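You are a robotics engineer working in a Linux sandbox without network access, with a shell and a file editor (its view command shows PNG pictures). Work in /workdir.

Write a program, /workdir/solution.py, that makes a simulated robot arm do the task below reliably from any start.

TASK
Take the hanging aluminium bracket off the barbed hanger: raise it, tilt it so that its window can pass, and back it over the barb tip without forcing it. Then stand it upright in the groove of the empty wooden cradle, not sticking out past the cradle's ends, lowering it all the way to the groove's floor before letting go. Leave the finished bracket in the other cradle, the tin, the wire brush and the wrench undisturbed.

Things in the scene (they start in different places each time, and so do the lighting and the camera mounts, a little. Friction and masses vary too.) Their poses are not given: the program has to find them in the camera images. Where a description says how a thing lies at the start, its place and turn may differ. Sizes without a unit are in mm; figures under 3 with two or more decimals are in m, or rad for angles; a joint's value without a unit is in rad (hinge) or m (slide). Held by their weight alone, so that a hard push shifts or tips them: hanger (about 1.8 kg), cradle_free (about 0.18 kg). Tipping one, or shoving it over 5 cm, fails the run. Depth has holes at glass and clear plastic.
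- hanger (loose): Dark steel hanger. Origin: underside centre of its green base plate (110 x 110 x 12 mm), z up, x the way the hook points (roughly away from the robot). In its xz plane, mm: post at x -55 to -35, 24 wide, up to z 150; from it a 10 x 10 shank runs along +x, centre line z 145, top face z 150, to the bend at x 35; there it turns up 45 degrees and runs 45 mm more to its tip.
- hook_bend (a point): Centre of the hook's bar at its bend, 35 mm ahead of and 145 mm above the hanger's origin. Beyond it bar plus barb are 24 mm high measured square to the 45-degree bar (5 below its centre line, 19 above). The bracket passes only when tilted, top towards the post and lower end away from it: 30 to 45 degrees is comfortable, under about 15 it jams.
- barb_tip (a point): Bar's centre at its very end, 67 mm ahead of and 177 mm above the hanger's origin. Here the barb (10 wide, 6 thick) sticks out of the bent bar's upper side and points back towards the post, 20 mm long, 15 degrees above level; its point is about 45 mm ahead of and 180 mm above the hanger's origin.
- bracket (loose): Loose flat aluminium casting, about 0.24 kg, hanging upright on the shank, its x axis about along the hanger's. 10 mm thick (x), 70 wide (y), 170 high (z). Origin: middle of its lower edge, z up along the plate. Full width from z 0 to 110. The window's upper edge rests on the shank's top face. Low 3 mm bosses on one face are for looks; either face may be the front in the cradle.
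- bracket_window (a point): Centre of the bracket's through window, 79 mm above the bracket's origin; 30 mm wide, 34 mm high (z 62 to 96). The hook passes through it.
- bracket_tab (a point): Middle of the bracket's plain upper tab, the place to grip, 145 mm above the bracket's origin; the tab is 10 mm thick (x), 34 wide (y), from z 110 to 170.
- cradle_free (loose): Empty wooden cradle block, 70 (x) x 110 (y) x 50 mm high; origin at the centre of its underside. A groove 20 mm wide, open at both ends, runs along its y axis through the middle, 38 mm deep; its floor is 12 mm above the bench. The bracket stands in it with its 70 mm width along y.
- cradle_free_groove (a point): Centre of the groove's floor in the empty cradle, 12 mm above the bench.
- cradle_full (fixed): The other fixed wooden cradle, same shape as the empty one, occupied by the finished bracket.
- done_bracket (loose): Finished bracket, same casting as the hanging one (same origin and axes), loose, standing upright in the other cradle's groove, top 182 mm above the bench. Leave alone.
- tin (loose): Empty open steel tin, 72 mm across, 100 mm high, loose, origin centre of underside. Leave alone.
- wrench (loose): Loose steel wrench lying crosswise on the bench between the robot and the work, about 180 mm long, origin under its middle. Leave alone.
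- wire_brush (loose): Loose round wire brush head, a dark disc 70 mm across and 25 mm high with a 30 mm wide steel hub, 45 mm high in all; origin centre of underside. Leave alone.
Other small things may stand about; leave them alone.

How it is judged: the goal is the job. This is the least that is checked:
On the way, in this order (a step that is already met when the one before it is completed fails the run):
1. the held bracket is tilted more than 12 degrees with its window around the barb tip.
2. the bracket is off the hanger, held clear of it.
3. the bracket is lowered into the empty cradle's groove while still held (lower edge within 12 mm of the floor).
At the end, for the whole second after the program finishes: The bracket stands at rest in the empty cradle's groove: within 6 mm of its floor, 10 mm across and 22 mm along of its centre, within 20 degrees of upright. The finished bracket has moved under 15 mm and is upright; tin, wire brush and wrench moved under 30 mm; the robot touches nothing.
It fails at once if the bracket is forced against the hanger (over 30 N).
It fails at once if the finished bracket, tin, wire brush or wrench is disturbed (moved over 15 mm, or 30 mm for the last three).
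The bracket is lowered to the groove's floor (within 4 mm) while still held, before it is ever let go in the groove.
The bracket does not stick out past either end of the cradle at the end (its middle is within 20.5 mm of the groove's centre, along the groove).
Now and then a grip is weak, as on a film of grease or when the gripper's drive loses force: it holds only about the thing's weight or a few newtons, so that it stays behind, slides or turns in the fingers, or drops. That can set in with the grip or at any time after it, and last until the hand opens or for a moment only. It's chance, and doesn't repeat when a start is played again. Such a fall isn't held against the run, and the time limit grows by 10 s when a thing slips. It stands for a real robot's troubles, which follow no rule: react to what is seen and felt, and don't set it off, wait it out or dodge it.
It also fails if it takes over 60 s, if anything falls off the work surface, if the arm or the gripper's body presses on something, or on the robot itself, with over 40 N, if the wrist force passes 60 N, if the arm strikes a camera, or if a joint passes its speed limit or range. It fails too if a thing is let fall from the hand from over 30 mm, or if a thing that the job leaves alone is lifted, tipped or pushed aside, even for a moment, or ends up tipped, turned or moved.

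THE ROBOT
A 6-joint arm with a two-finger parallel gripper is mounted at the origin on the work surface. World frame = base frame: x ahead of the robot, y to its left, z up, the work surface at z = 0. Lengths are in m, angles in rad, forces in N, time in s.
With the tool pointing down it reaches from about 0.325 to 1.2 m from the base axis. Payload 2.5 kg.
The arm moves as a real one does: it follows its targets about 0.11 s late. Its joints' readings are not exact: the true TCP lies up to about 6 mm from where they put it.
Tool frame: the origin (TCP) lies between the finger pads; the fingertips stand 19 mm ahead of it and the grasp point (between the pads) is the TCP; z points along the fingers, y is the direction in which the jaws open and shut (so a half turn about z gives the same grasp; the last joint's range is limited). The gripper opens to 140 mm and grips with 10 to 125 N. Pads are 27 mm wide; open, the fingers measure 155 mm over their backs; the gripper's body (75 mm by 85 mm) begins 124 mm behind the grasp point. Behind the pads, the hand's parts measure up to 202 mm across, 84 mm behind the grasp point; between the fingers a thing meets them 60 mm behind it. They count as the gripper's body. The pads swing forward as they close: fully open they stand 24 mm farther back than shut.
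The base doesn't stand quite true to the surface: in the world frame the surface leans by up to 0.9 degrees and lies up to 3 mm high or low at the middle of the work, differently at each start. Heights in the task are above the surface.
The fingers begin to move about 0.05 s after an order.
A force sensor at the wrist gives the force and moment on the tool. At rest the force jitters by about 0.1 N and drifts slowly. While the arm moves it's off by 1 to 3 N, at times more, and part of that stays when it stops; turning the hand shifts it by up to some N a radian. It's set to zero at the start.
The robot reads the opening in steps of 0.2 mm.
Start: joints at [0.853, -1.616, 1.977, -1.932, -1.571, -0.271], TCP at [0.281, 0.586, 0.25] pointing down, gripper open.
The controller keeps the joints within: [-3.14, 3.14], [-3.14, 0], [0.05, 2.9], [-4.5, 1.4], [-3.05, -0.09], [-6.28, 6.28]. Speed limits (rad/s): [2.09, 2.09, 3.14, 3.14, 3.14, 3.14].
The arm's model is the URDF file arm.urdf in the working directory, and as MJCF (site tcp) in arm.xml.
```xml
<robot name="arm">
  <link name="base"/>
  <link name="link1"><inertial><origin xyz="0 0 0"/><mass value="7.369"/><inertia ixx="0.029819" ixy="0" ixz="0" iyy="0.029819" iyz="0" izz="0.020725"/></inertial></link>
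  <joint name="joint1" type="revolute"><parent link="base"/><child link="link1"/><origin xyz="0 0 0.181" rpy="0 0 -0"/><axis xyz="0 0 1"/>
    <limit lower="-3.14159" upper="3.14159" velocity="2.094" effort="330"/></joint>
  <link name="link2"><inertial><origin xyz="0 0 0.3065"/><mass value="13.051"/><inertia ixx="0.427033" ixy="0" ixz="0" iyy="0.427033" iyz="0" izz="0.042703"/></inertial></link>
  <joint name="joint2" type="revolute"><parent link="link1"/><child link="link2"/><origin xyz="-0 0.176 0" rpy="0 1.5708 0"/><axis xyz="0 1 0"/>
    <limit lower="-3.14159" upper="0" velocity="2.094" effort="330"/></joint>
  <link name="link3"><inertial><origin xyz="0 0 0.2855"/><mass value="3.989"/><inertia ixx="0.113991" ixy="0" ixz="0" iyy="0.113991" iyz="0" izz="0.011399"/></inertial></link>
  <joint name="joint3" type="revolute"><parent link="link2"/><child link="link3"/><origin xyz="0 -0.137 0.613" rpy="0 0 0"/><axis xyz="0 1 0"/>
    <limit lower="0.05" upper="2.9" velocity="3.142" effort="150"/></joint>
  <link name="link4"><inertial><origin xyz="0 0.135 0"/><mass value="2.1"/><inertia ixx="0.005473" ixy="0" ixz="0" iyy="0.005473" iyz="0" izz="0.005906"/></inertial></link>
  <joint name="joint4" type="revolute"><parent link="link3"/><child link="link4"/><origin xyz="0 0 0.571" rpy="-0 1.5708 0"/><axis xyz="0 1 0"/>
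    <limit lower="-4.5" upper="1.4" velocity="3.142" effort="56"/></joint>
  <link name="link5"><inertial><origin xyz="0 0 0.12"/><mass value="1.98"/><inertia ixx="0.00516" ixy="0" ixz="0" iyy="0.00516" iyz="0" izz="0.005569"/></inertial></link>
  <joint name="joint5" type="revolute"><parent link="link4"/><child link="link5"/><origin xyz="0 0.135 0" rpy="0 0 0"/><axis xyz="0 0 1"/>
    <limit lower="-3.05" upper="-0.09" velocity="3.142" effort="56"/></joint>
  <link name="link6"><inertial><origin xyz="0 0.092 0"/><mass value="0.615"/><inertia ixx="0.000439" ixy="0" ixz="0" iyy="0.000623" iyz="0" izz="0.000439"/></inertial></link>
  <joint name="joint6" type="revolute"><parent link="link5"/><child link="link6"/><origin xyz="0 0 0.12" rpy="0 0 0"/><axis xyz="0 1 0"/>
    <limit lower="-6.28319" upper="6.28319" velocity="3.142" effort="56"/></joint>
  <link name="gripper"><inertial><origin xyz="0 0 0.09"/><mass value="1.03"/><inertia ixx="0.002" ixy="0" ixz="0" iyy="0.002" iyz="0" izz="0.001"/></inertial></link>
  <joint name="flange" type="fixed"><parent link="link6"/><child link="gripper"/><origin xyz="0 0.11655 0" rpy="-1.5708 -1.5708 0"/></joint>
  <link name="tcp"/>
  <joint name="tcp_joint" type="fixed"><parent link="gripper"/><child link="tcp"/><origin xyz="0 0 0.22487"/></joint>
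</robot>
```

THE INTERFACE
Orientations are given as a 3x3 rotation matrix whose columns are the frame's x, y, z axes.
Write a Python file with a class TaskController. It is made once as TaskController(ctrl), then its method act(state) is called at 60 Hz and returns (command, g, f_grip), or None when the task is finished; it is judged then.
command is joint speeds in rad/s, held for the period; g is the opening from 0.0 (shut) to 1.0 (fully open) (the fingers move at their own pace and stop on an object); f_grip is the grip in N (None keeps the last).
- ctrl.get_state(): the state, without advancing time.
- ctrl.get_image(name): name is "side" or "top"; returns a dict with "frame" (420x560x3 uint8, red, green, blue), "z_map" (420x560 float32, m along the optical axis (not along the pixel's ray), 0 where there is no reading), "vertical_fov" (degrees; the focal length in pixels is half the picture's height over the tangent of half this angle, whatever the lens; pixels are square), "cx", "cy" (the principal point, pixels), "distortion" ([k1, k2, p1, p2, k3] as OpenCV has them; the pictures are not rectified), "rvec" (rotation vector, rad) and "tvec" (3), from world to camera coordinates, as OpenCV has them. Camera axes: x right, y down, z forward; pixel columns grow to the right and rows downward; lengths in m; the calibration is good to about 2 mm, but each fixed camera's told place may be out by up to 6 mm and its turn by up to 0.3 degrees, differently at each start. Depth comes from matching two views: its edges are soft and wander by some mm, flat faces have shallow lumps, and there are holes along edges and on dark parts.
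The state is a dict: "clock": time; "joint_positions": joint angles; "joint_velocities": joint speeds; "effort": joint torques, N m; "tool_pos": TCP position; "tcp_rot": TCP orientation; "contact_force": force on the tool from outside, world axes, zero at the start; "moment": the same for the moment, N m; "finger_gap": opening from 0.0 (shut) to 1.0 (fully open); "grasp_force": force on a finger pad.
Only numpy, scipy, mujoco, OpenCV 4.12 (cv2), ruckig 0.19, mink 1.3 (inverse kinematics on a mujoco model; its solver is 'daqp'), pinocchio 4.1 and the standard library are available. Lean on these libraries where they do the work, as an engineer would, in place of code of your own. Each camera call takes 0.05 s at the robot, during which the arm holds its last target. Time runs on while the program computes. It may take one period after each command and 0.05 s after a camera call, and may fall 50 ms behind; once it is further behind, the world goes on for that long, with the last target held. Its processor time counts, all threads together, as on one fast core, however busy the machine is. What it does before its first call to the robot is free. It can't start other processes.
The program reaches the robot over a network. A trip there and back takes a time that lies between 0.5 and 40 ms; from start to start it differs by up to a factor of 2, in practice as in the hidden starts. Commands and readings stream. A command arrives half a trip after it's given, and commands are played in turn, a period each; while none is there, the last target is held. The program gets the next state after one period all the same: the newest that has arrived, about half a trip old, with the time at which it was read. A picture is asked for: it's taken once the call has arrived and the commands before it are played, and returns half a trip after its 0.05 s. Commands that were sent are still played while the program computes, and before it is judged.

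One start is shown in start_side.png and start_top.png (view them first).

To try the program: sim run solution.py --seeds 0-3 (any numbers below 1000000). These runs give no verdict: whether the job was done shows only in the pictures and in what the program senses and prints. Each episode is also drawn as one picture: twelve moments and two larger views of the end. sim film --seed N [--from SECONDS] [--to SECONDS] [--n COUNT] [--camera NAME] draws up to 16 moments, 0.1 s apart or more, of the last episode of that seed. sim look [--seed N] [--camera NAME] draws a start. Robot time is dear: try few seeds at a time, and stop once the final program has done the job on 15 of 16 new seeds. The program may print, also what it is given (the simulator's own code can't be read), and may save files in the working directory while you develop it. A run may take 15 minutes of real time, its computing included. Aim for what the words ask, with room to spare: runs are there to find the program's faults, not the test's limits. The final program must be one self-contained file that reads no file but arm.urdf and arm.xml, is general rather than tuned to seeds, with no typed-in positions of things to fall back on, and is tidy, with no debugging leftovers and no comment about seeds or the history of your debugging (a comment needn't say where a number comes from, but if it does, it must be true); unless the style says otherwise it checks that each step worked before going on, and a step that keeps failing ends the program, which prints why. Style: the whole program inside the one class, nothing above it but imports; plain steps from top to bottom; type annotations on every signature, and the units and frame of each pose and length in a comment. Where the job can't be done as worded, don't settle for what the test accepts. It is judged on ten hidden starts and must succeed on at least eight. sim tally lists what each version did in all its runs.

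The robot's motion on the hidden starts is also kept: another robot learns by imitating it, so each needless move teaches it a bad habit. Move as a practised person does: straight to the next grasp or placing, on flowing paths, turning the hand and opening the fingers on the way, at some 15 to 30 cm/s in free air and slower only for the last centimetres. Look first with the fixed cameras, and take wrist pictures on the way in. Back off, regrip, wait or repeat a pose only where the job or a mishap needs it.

View /workdir/start_side.png

View /workdir/start_top.png

```bash
cd /workdir; ls -la; cat arm.xml; sim --help; sim run --help; nproc; python -V; python -c "import matplotlib; print(matplotlib.__version__)"
```

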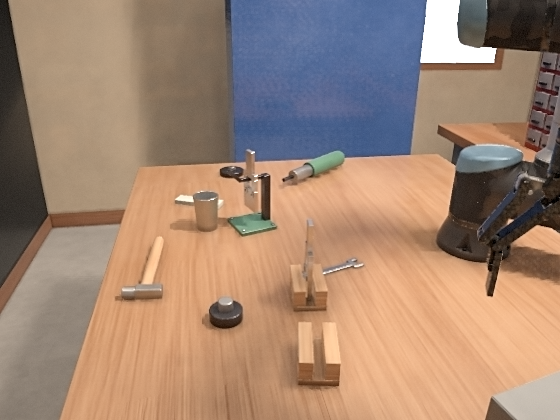

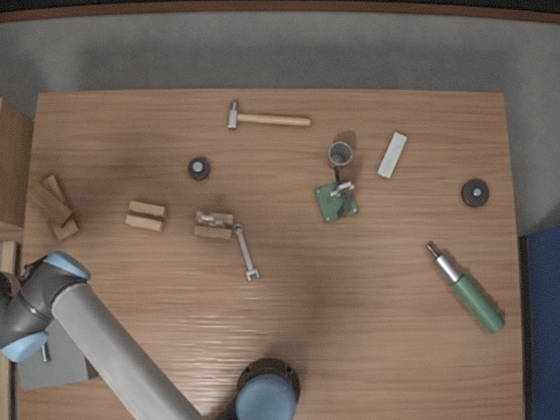

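```text
total 620
drwxr-xr-x  3 agent agent   4096 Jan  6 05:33 .
drwxr-xr-x 23 root  root    4096 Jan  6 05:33 ..
-rw-r--r--  1 agent agent   2862 Jan  1  1970 arm.urdf
-rw-r--r--  1 agent agent   1916 Jan  1  1970 arm.xml
drwxr-xr-x  2 agent agent   4096 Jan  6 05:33 pics
-rw-r--r--  1 agent agent 293141 Jan  1  1970 start_side.png
-rw-r--r--  1 agent agent 315771 Jan  1  1970 start_top.png
<mujoco model="arm">
  <compiler angle="radian" eulerseq="XYZ"/>
  <worldbody>
    <body name="link1" pos="0 0 0.181" euler="0 0 -0">
      <joint name="joint1" axis="0 0 1" range="-3.14159 3.14159" armature="7.39"/>
      <inertial pos="0 0 0" mass="7.369" fullinertia="0.029819 0.029819 0.020725 0 0 0"/>
      <body name="link2" pos="-0 0.176 0" euler="0 1.5708 0">
        <joint name="joint2" axis="0 1 0" range="-3.14159 0" armature="7.4"/>
        <inertial pos="0 0 0.3065" mass="13.051" fullinertia="0.427033 0.427033 0.042703 0 0 0"/>
        <body name="link3" pos="0 -0.137 0.613" euler="0 0 0">
          <joint name="joint3" axis="0 1 0" range="0.05 2.9" armature="2.78"/>
          <inertial pos="0 0 0.2855" mass="3.989" fullinertia="0.113991 0.113991 0.011399 0 0 0"/>
          <body name="link4" pos="0 0 0.571" euler="-0 1.5708 0">
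            <joint name="joint4" axis="0 1 0" range="-4.5 1.4" armature="0.849"/>
            <inertial pos="0 0.135 0" mass="2.1" fullinertia="0.005473 0.005473 0.005906 0 0 0"/>
            <body name="link5" pos="0 0.135 0" euler="0 0 0">
              <joint name="joint5" axis="0 0 1" range="-3.05 -0.09" armature="0.84"/>
              <inertial pos="0 0 0.12" mass="1.98" fullinertia="0.00516 0.00516 0.005569 0 0 0"/>
              <body name="link6" pos="0 0 0.12" euler="0 0 0">
                <joint name="joint6" axis="0 1 0" range="-6.28319 6.28319" armature="0.833"/>
                <inertial pos="0 0.092 0" mass="0.615" fullinertia="0.000439 0.000623 0.000439 0 0 0"/>
                <body name="gripper" pos="0 0.11655 0" euler="-1.5708 -1.5708 0">
                  <inertial pos="0 0 0.090" mass="1.03" diaginertia="0.002 0.002 0.001"/>
                  <site name="tcp" pos="0 0 0.22487"/>
                </body>
              </body>
            </body>
          </body>
        </body>
      </body>
    </body>
  </worldbody>
</mujoco>usage: sim [-h] {run,look,film,tally} ...

positional arguments:
  {run,look,film,tally}

options:
  -h, --help            show this help message and exit
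usage: sim run [-h] [--seeds SEEDS] [--film] program

positional arguments:
  program

options:
  -h, --help     show this help message and exit
  --seeds SEEDS
  --film
4
Python 3.13.15
Traceback (most recent call last):
  File "<string>", line 1, in <module>
    import matplotlib; print(matplotlib.__version__)
    ^^^^^^^^^^^^^^^^^
ModuleNotFoundError: No module named 'matplotlib'
```

```bash
cd /workdir; mkdir -p data; cat > grab.py <<'E'
import pickle, time, numpy as np, os
class TaskController:
    def __init__(self, ctrl):
        self.c=ctrl
    def act(self, s):
        d={'state':s,'side':[self.c.get_image('side') for _ in range(3)],'top':[self.c.get_image('top') for _ in range(3)]}
        n='data/g_%d.pkl'%time.time_ns()
        pickle.dump(d,open(n,'wb'))
        print(n, d['side'][0]['tvec'], d['top'][0]['tvec'])
        return None
E
time sim run grab.py --seeds 0-7; ls data pics
```

```text
seed 0: ran (1.61 s)
  peaks (forces smoothed over 0.04 s; joint_speed as a share of its limit): {'wrist_N': 0.03, 'joint_speed': 0.0}
  printed:
    data/g_1799213600448359823.pkl [0.53472846 0.1088174  1.26638346] [-0.00438731  0.55569159  1.48013456]
seed 1: ran (1.61 s)
  peaks (forces smoothed over 0.04 s; joint_speed as a share of its limit): {'wrist_N': 0.03, 'joint_speed': 0.0}
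  printed:
    data/g_1799213600456087328.pkl [0.53132411 0.08431283 1.28919041] [0.02056122 0.55212626 1.50446633]
seed 2: ran (1.61 s)
  peaks (forces smoothed over 0.04 s; joint_speed as a share of its limit): {'wrist_N': 0.02, 'joint_speed': 0.0}
  printed:
    data/g_1799213600119977088.pkl [0.55112809 0.09547505 1.28739648] [0.03065419 0.55850246 1.50053134]
seed 3: ran (1.61 s)
  peaks (forces smoothed over 0.04 s; joint_speed as a share of its limit): {'wrist_N': 0.04, 'joint_speed': 0.0}
  printed:
    data/g_1799213600446859602.pkl [0.51944781 0.11498906 1.27484009] [-0.00340621  0.53335467  1.5042849 ]
seed 4: ran (1.61 s)
  peaks (forces smoothed over 0.04 s; joint_speed as a share of its limit): {'wrist_N': 0.04, 'joint_speed': 0.0}
  printed:
    data/g_1799213604551918078.pkl [0.51148467 0.10936129 1.28965785] [-0.03888916  0.5541711   1.50842224]
seed 5: ran (1.61 s)
  peaks (forces smoothed over 0.04 s; joint_speed as a share of its limit): {'wrist_N': 0.03, 'joint_speed': 0.0}
  printed:
    data/g_1799213604942750677.pkl [0.52973042 0.10345275 1.27564525] [-0.0062897   0.54536199  1.4917501 ]
seed 6: ran (1.61 s)
  peaks (forces smoothed over 0.04 s; joint_speed as a share of its limit): {'wrist_N': 0.03, 'joint_speed': 0.0}
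  printed:
    data/g_1799213605323355080.pkl [0.51283772 0.14023814 1.28124594] [-0.02692274  0.55977483  1.50261893]
seed 7: ran (1.61 s)
  peaks (forces smoothed over 0.04 s; joint_speed as a share of its limit): {'wrist_N': 0.03, 'joint_speed': 0.0}
  printed:
    data/g_1799213605307528628.pkl [0.51945431 0.0608293  1.2691423 ] [-0.04424279  0.54946685  1.47841847]
8 run
data:
g_1799213600119977088.pkl
g_1799213600446859602.pkl
g_1799213600448359823.pkl
g_1799213600456087328.pkl
g_1799213604551918078.pkl
g_1799213604942750677.pkl
g_1799213605307528628.pkl
g_1799213605323355080.pkl

pics:

real	0m10.226s
user	0m0.024s
sys	0m0.008s
```

```bash
cd /workdir/data; mv g_1799213600448359823.pkl s0.pkl; mv g_1799213600456087328.pkl s1.pkl; mv g_1799213600119977088.pkl s2.pkl; mv g_1799213600446859602.pkl s3.pkl; mv g_1799213604551918078.pkl s4.pkl; mv g_1799213604942750677.pkl s5.pkl; mv g_1799213605323355080.pkl s6.pkl; mv g_1799213605307528628.pkl s7.pkl; cd ..
cat > v1.py <<'E'
import pickle,cv2,numpy as np
np.set_printoptions(precision=4,suppress=True)
D=[pickle.load(open(f'data/s{i}.pkl','rb')) for i in range(8)]
print(D[0]['state'])
for c in ['side','top']:
    for d in D[:3]:
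        im=d[c][0]; R=cv2.Rodrigues(np.array(im['rvec']))[0]
        print(c,{k:v for k,v in im.items() if k not in('frame','z_map')}, -R.T@im['tvec'])
        a,b=d[c][0]['z_map'],d[c][1]['z_map']; m=(a>0)&(b>0); print(np.median(abs(a-b)[m]),m.mean(), np.std(d[c][0]['frame'].astype(float)-d[c][1]['frame']))
    cv2.imwrite(f'm_{c}.png',np.vstack([np.hstack([d[c][0]['frame'][:,:,::-1] for d in D[i:i+3]]+[np.zeros((420,560,3),np.uint8)]*(i==6)) for i in (0,3,6)]))
E
python v1.py
```

View /workdir/m_side.png

View /workdir/m_top.png

```text
{'clock': 0.0, 'joint_positions': array([ 0.853 , -1.6163,  1.9774, -1.9319, -1.5708, -0.271 ]), 'joint_velocities': array([ 0.0007,  0.    , -0.0004, -0.0006,  0.0001, -0.0005]), 'effort': array([  0.0039, -40.5075, -44.635 ,  -4.2966,  -0.0131,   0.0191]), 'tool_pos': array([0.2809, 0.5862, 0.2502]), 'tcp_rot': array([[ 0.4321,  0.9018, -0.    ],
       [ 0.9018, -0.4321, -0.    ],
       [-0.    ,  0.    , -1.    ]]), 'contact_force': array([0., 0., 0.]), 'moment': array([-0.0001, -0.001 ,  0.0006]), 'grasp_force': 0.0, 'finger_gap': 0.9997499999999999}
side {'vertical_fov': 47.55652691397652, 'cx': 274.12171791792304, 'cy': 207.3314714183676, 'distortion': array([-0.0632,  0.    ,  0.    ,  0.    ,  0.    ]), 'rvec': array([ 0.182 ,  2.5247, -1.6779]), 'tvec': array([0.5347, 0.1088, 1.2664])} [0.7171 1.0265 0.5776]
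0.0045158863 0.9305867346938775 1.8257583029509104
side {'vertical_fov': 47.55652691397652, 'cx': 274.12171791792304, 'cy': 207.3314714183676, 'distortion': array([-0.0632,  0.    ,  0.    ,  0.    ,  0.    ]), 'rvec': array([ 0.2337,  2.5288, -1.6885]), 'tvec': array([0.5313, 0.0843, 1.2892])} [0.7237 1.0461 0.5774]
0.004137993 0.9320875850340136 1.8839640320611157
side {'vertical_fov': 47.55652691397652, 'cx': 274.12171791792304, 'cy': 207.3314714183676, 'distortion': array([-0.0632,  0.    ,  0.    ,  0.    ,  0.    ]), 'rvec': array([ 0.1833,  2.5653, -1.6585]), 'tvec': array([0.5511, 0.0955, 1.2874])} [0.7112 1.0432 0.6134]
0.004280567 0.9340433673469388 1.8203543568462615
top {'vertical_fov': 44.36594609982646, 'cx': 276.6686011027582, 'cy': 205.12427233445084, 'distortion': array([-0.1753,  0.    ,  0.    ,  0.    ,  0.    ]), 'rvec': array([ 2.0873, -2.1365,  0.2041]), 'tvec': array([-0.0044,  0.5557,  1.4801])} [ 0.2488 -0.0263  1.5611]
0.004440367 0.9449659863945579 3.1475170561458032
top {'vertical_fov': 44.36594609982646, 'cx': 276.6686011027582, 'cy': 205.12427233445084, 'distortion': array([-0.1753,  0.    ,  0.    ,  0.    ,  0.    ]), 'rvec': array([ 2.0769, -2.1563,  0.2022]), 'tvec': array([0.0206, 0.5521, 1.5045])} [ 0.2506 -0.0014  1.583 ]
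0.00451988 0.9427295918367347 3.1855990324589216
top {'vertical_fov': 44.36594609982646, 'cx': 276.6686011027582, 'cy': 205.12427233445084, 'distortion': array([-0.1753,  0.    ,  0.    ,  0.    ,  0.    ]), 'rvec': array([ 2.0212, -2.1995,  0.2205]), 'tvec': array([0.0307, 0.5585, 1.5005])} [ 0.2382 -0.0023  1.5836]
0.004610002 0.9402210884353741 3.818133050561787
```

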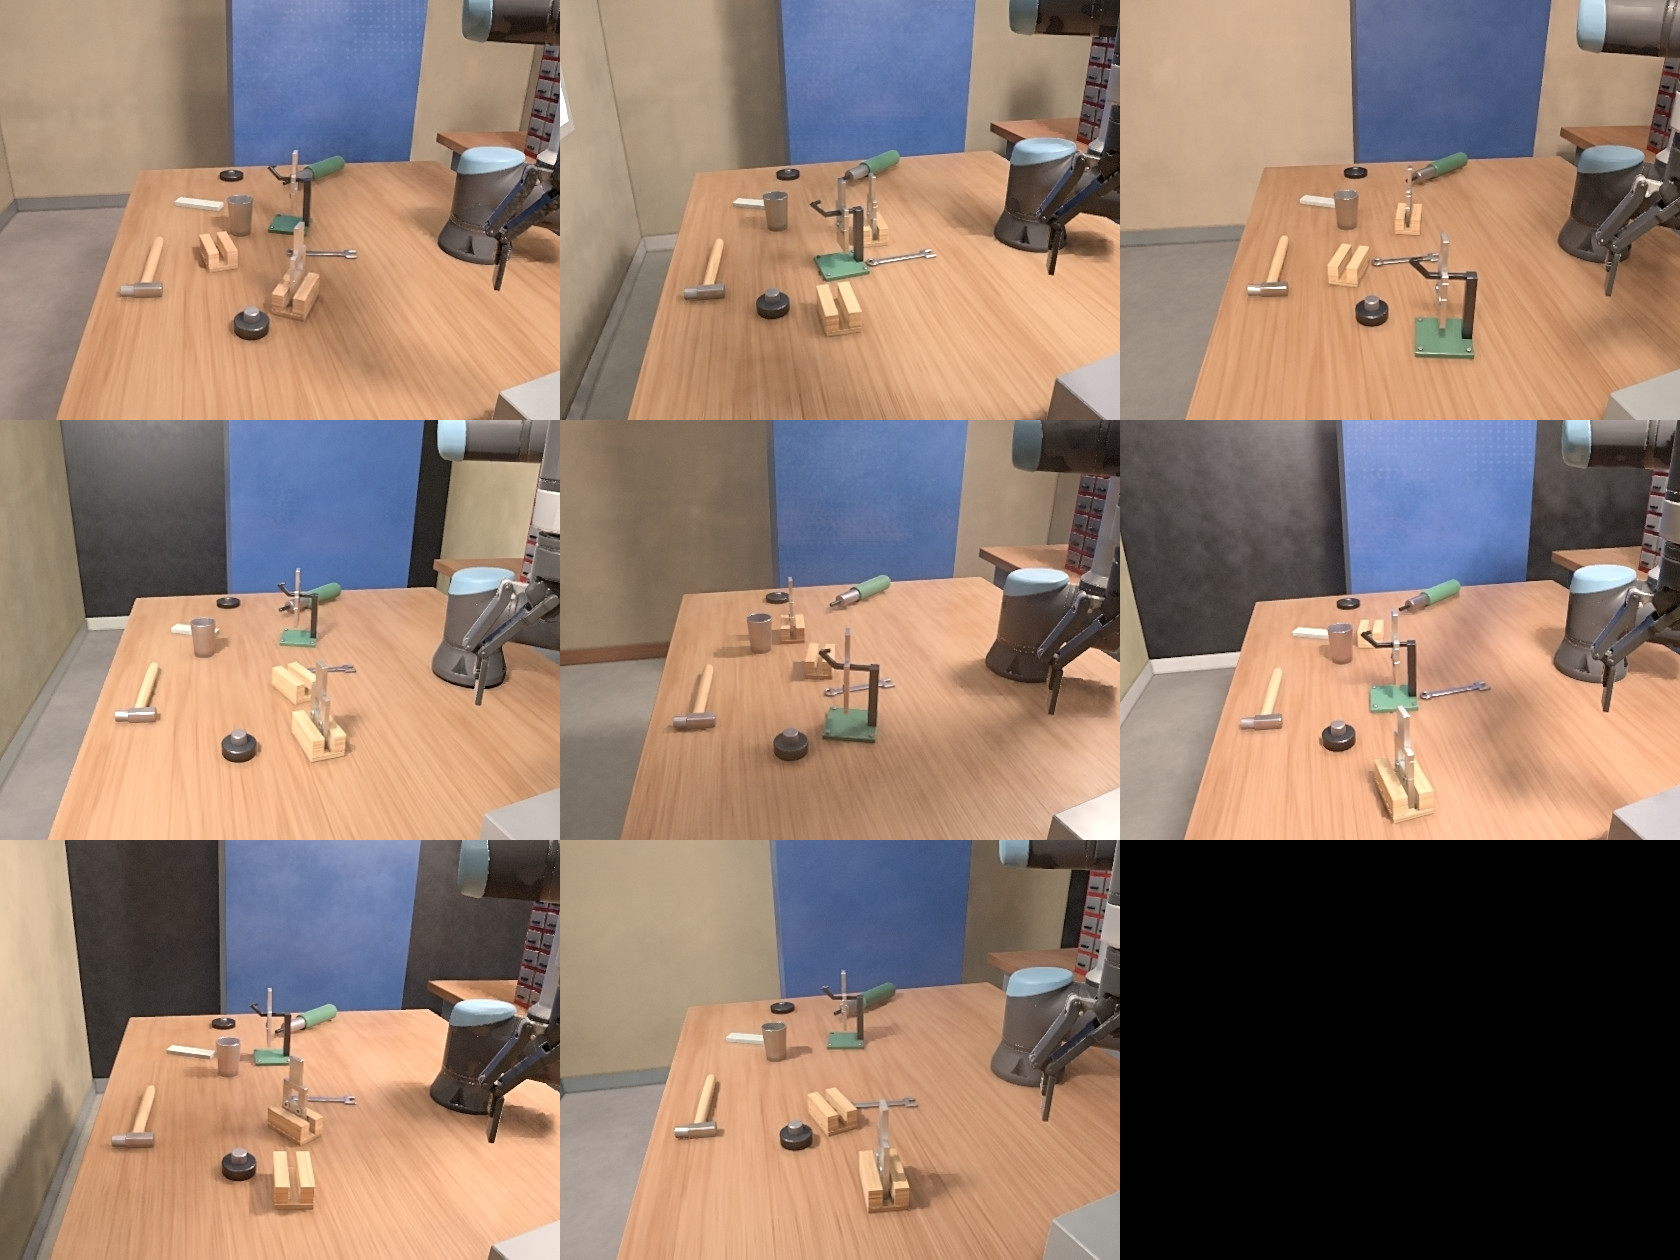

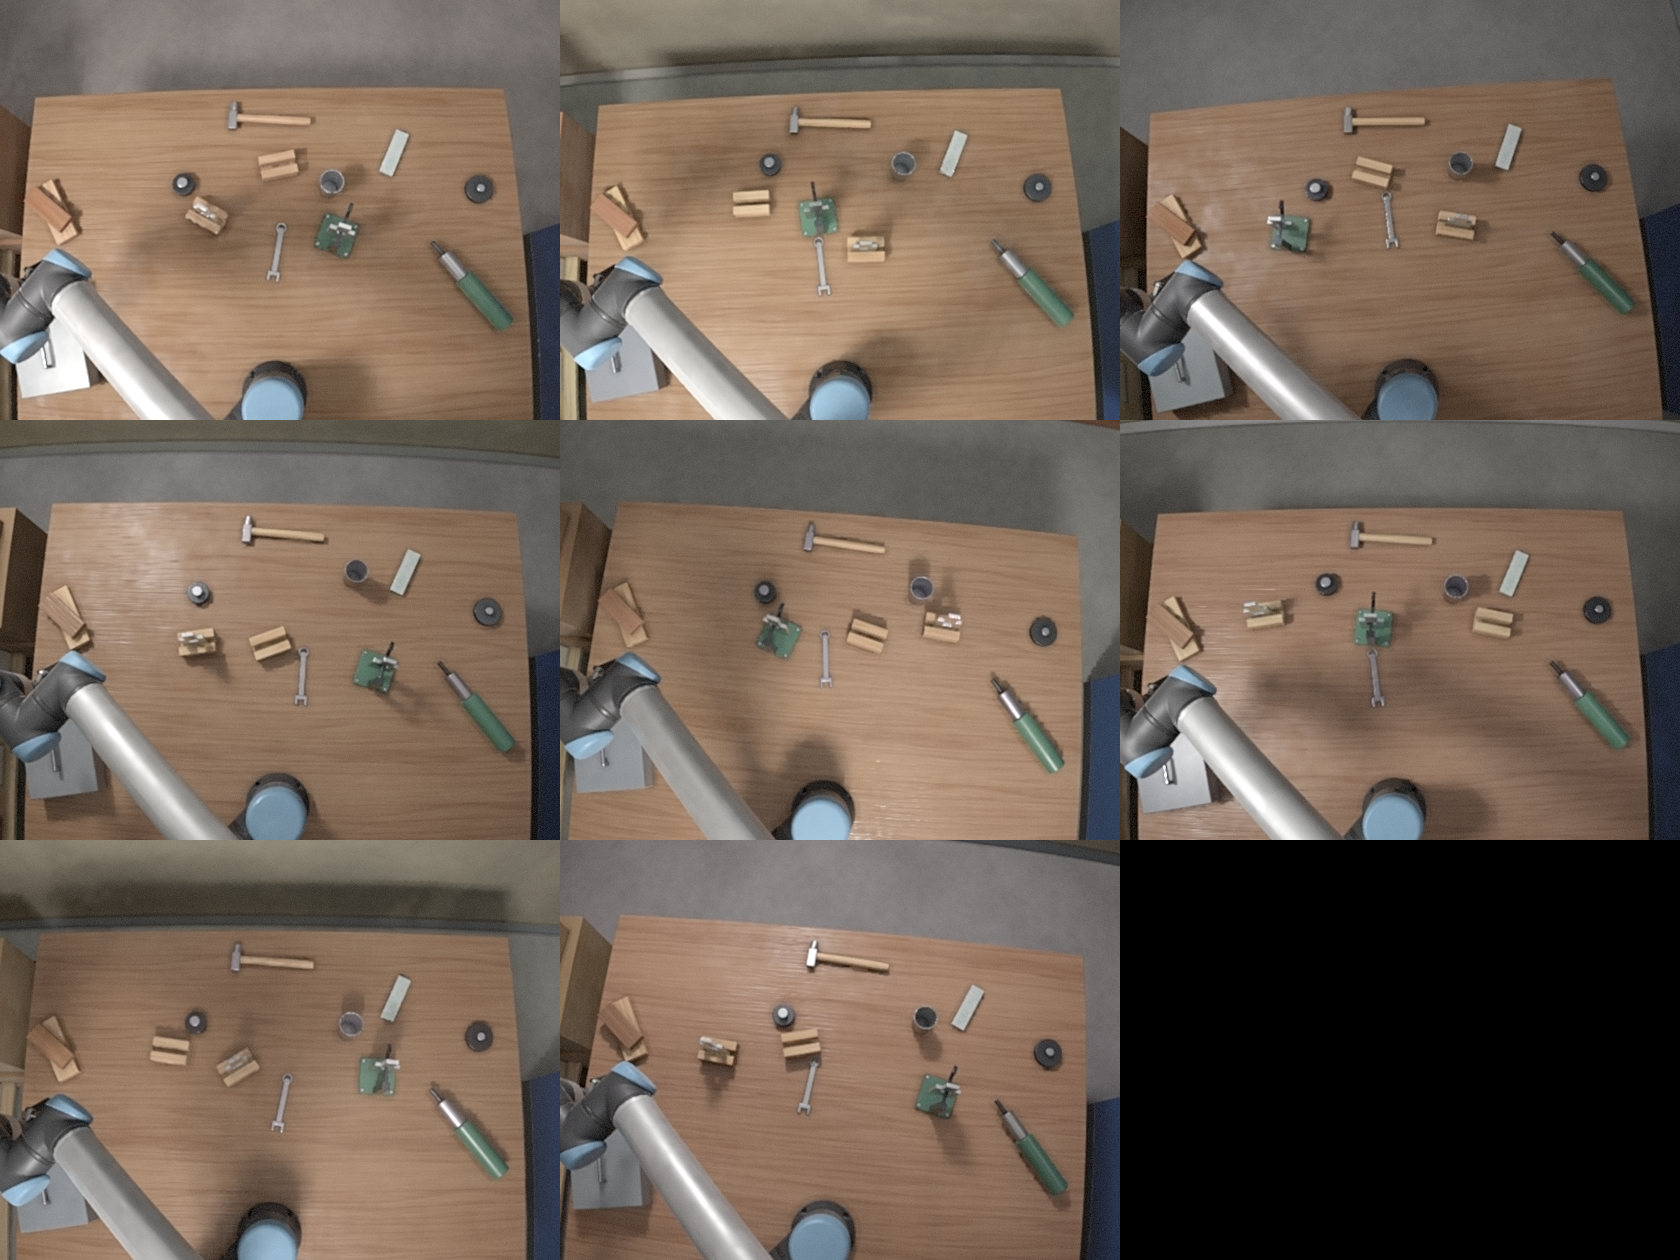

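```bash
cd /workdir; cat > util.py <<'E'
import pickle,cv2,numpy as np
np.set_printoptions(precision=4,suppress=True,linewidth=200)
def cam(im):
    f=210/np.tan(np.radians(im['vertical_fov'])/2)
    K=np.array([[f,0,im['cx']],[0,f,im['cy']],[0,0,1]]);R=cv2.Rodrigues(np.array(im['rvec']))[0]
    return K,R,np.array(im['tvec'])
def cloud(ims):
    im=ims[0];K,R,t=cam(im)
    Z=np.stack([i['z_map'] for i in ims]);n=(Z>0).sum(0);z=Z.sum(0)/np.maximum(n,1)
    u,v=np.meshgrid(np.arange(560.),np.arange(420.))
    xy=cv2.undistortPoints(np.stack([u,v],-1).reshape(-1,1,2),K,im['distortion']).reshape(420,560,2)
    P=np.dstack([xy*z[...,None],z]);P=(P-t)@R
    return P,n>0,np.mean([i['frame'] for i in ims],0)
def proj(im,P):
    K,R,t=cam(im);return cv2.projectPoints(np.array(P,float).reshape(-1,3),np.array(im['rvec']),t,K,im['distortion'])[0].reshape(-1,2)
E
cat > v2.py <<'E'
from util import *
import sys
rows=[]
for s in (0,1,3):
  d=pickle.load(open(f'data/s{s}.pkl','rb'))
  row=[]
  for c,(x0,y0,w,h) in (('top',(160,130,260,160)),('side',(180,135,180,215))):
    P,ok,rgb=cloud(d[c])
    H=cv2.applyColorMap(np.clip((P[...,2]+.02)/.26*255,0,255).astype(np.uint8),cv2.COLORMAP_TURBO);H[~ok]=0
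    a=[cv2.resize(i[y0:y0+h,x0:x0+w],None,fx=3.5,fy=3.5,interpolation=cv2.INTER_NEAREST) for i in (rgb[...,::-1].astype(np.uint8),H)]
    row.append(a)
  rows.append(row)
cv2.imwrite('a.png',np.vstack([np.hstack(r[0]) for r in rows]))
cv2.imwrite('b.png',np.hstack([np.vstack(r[1]) for r in rows]))
E
python v2.py
```

View /workdir/a.png

View /workdir/b.png

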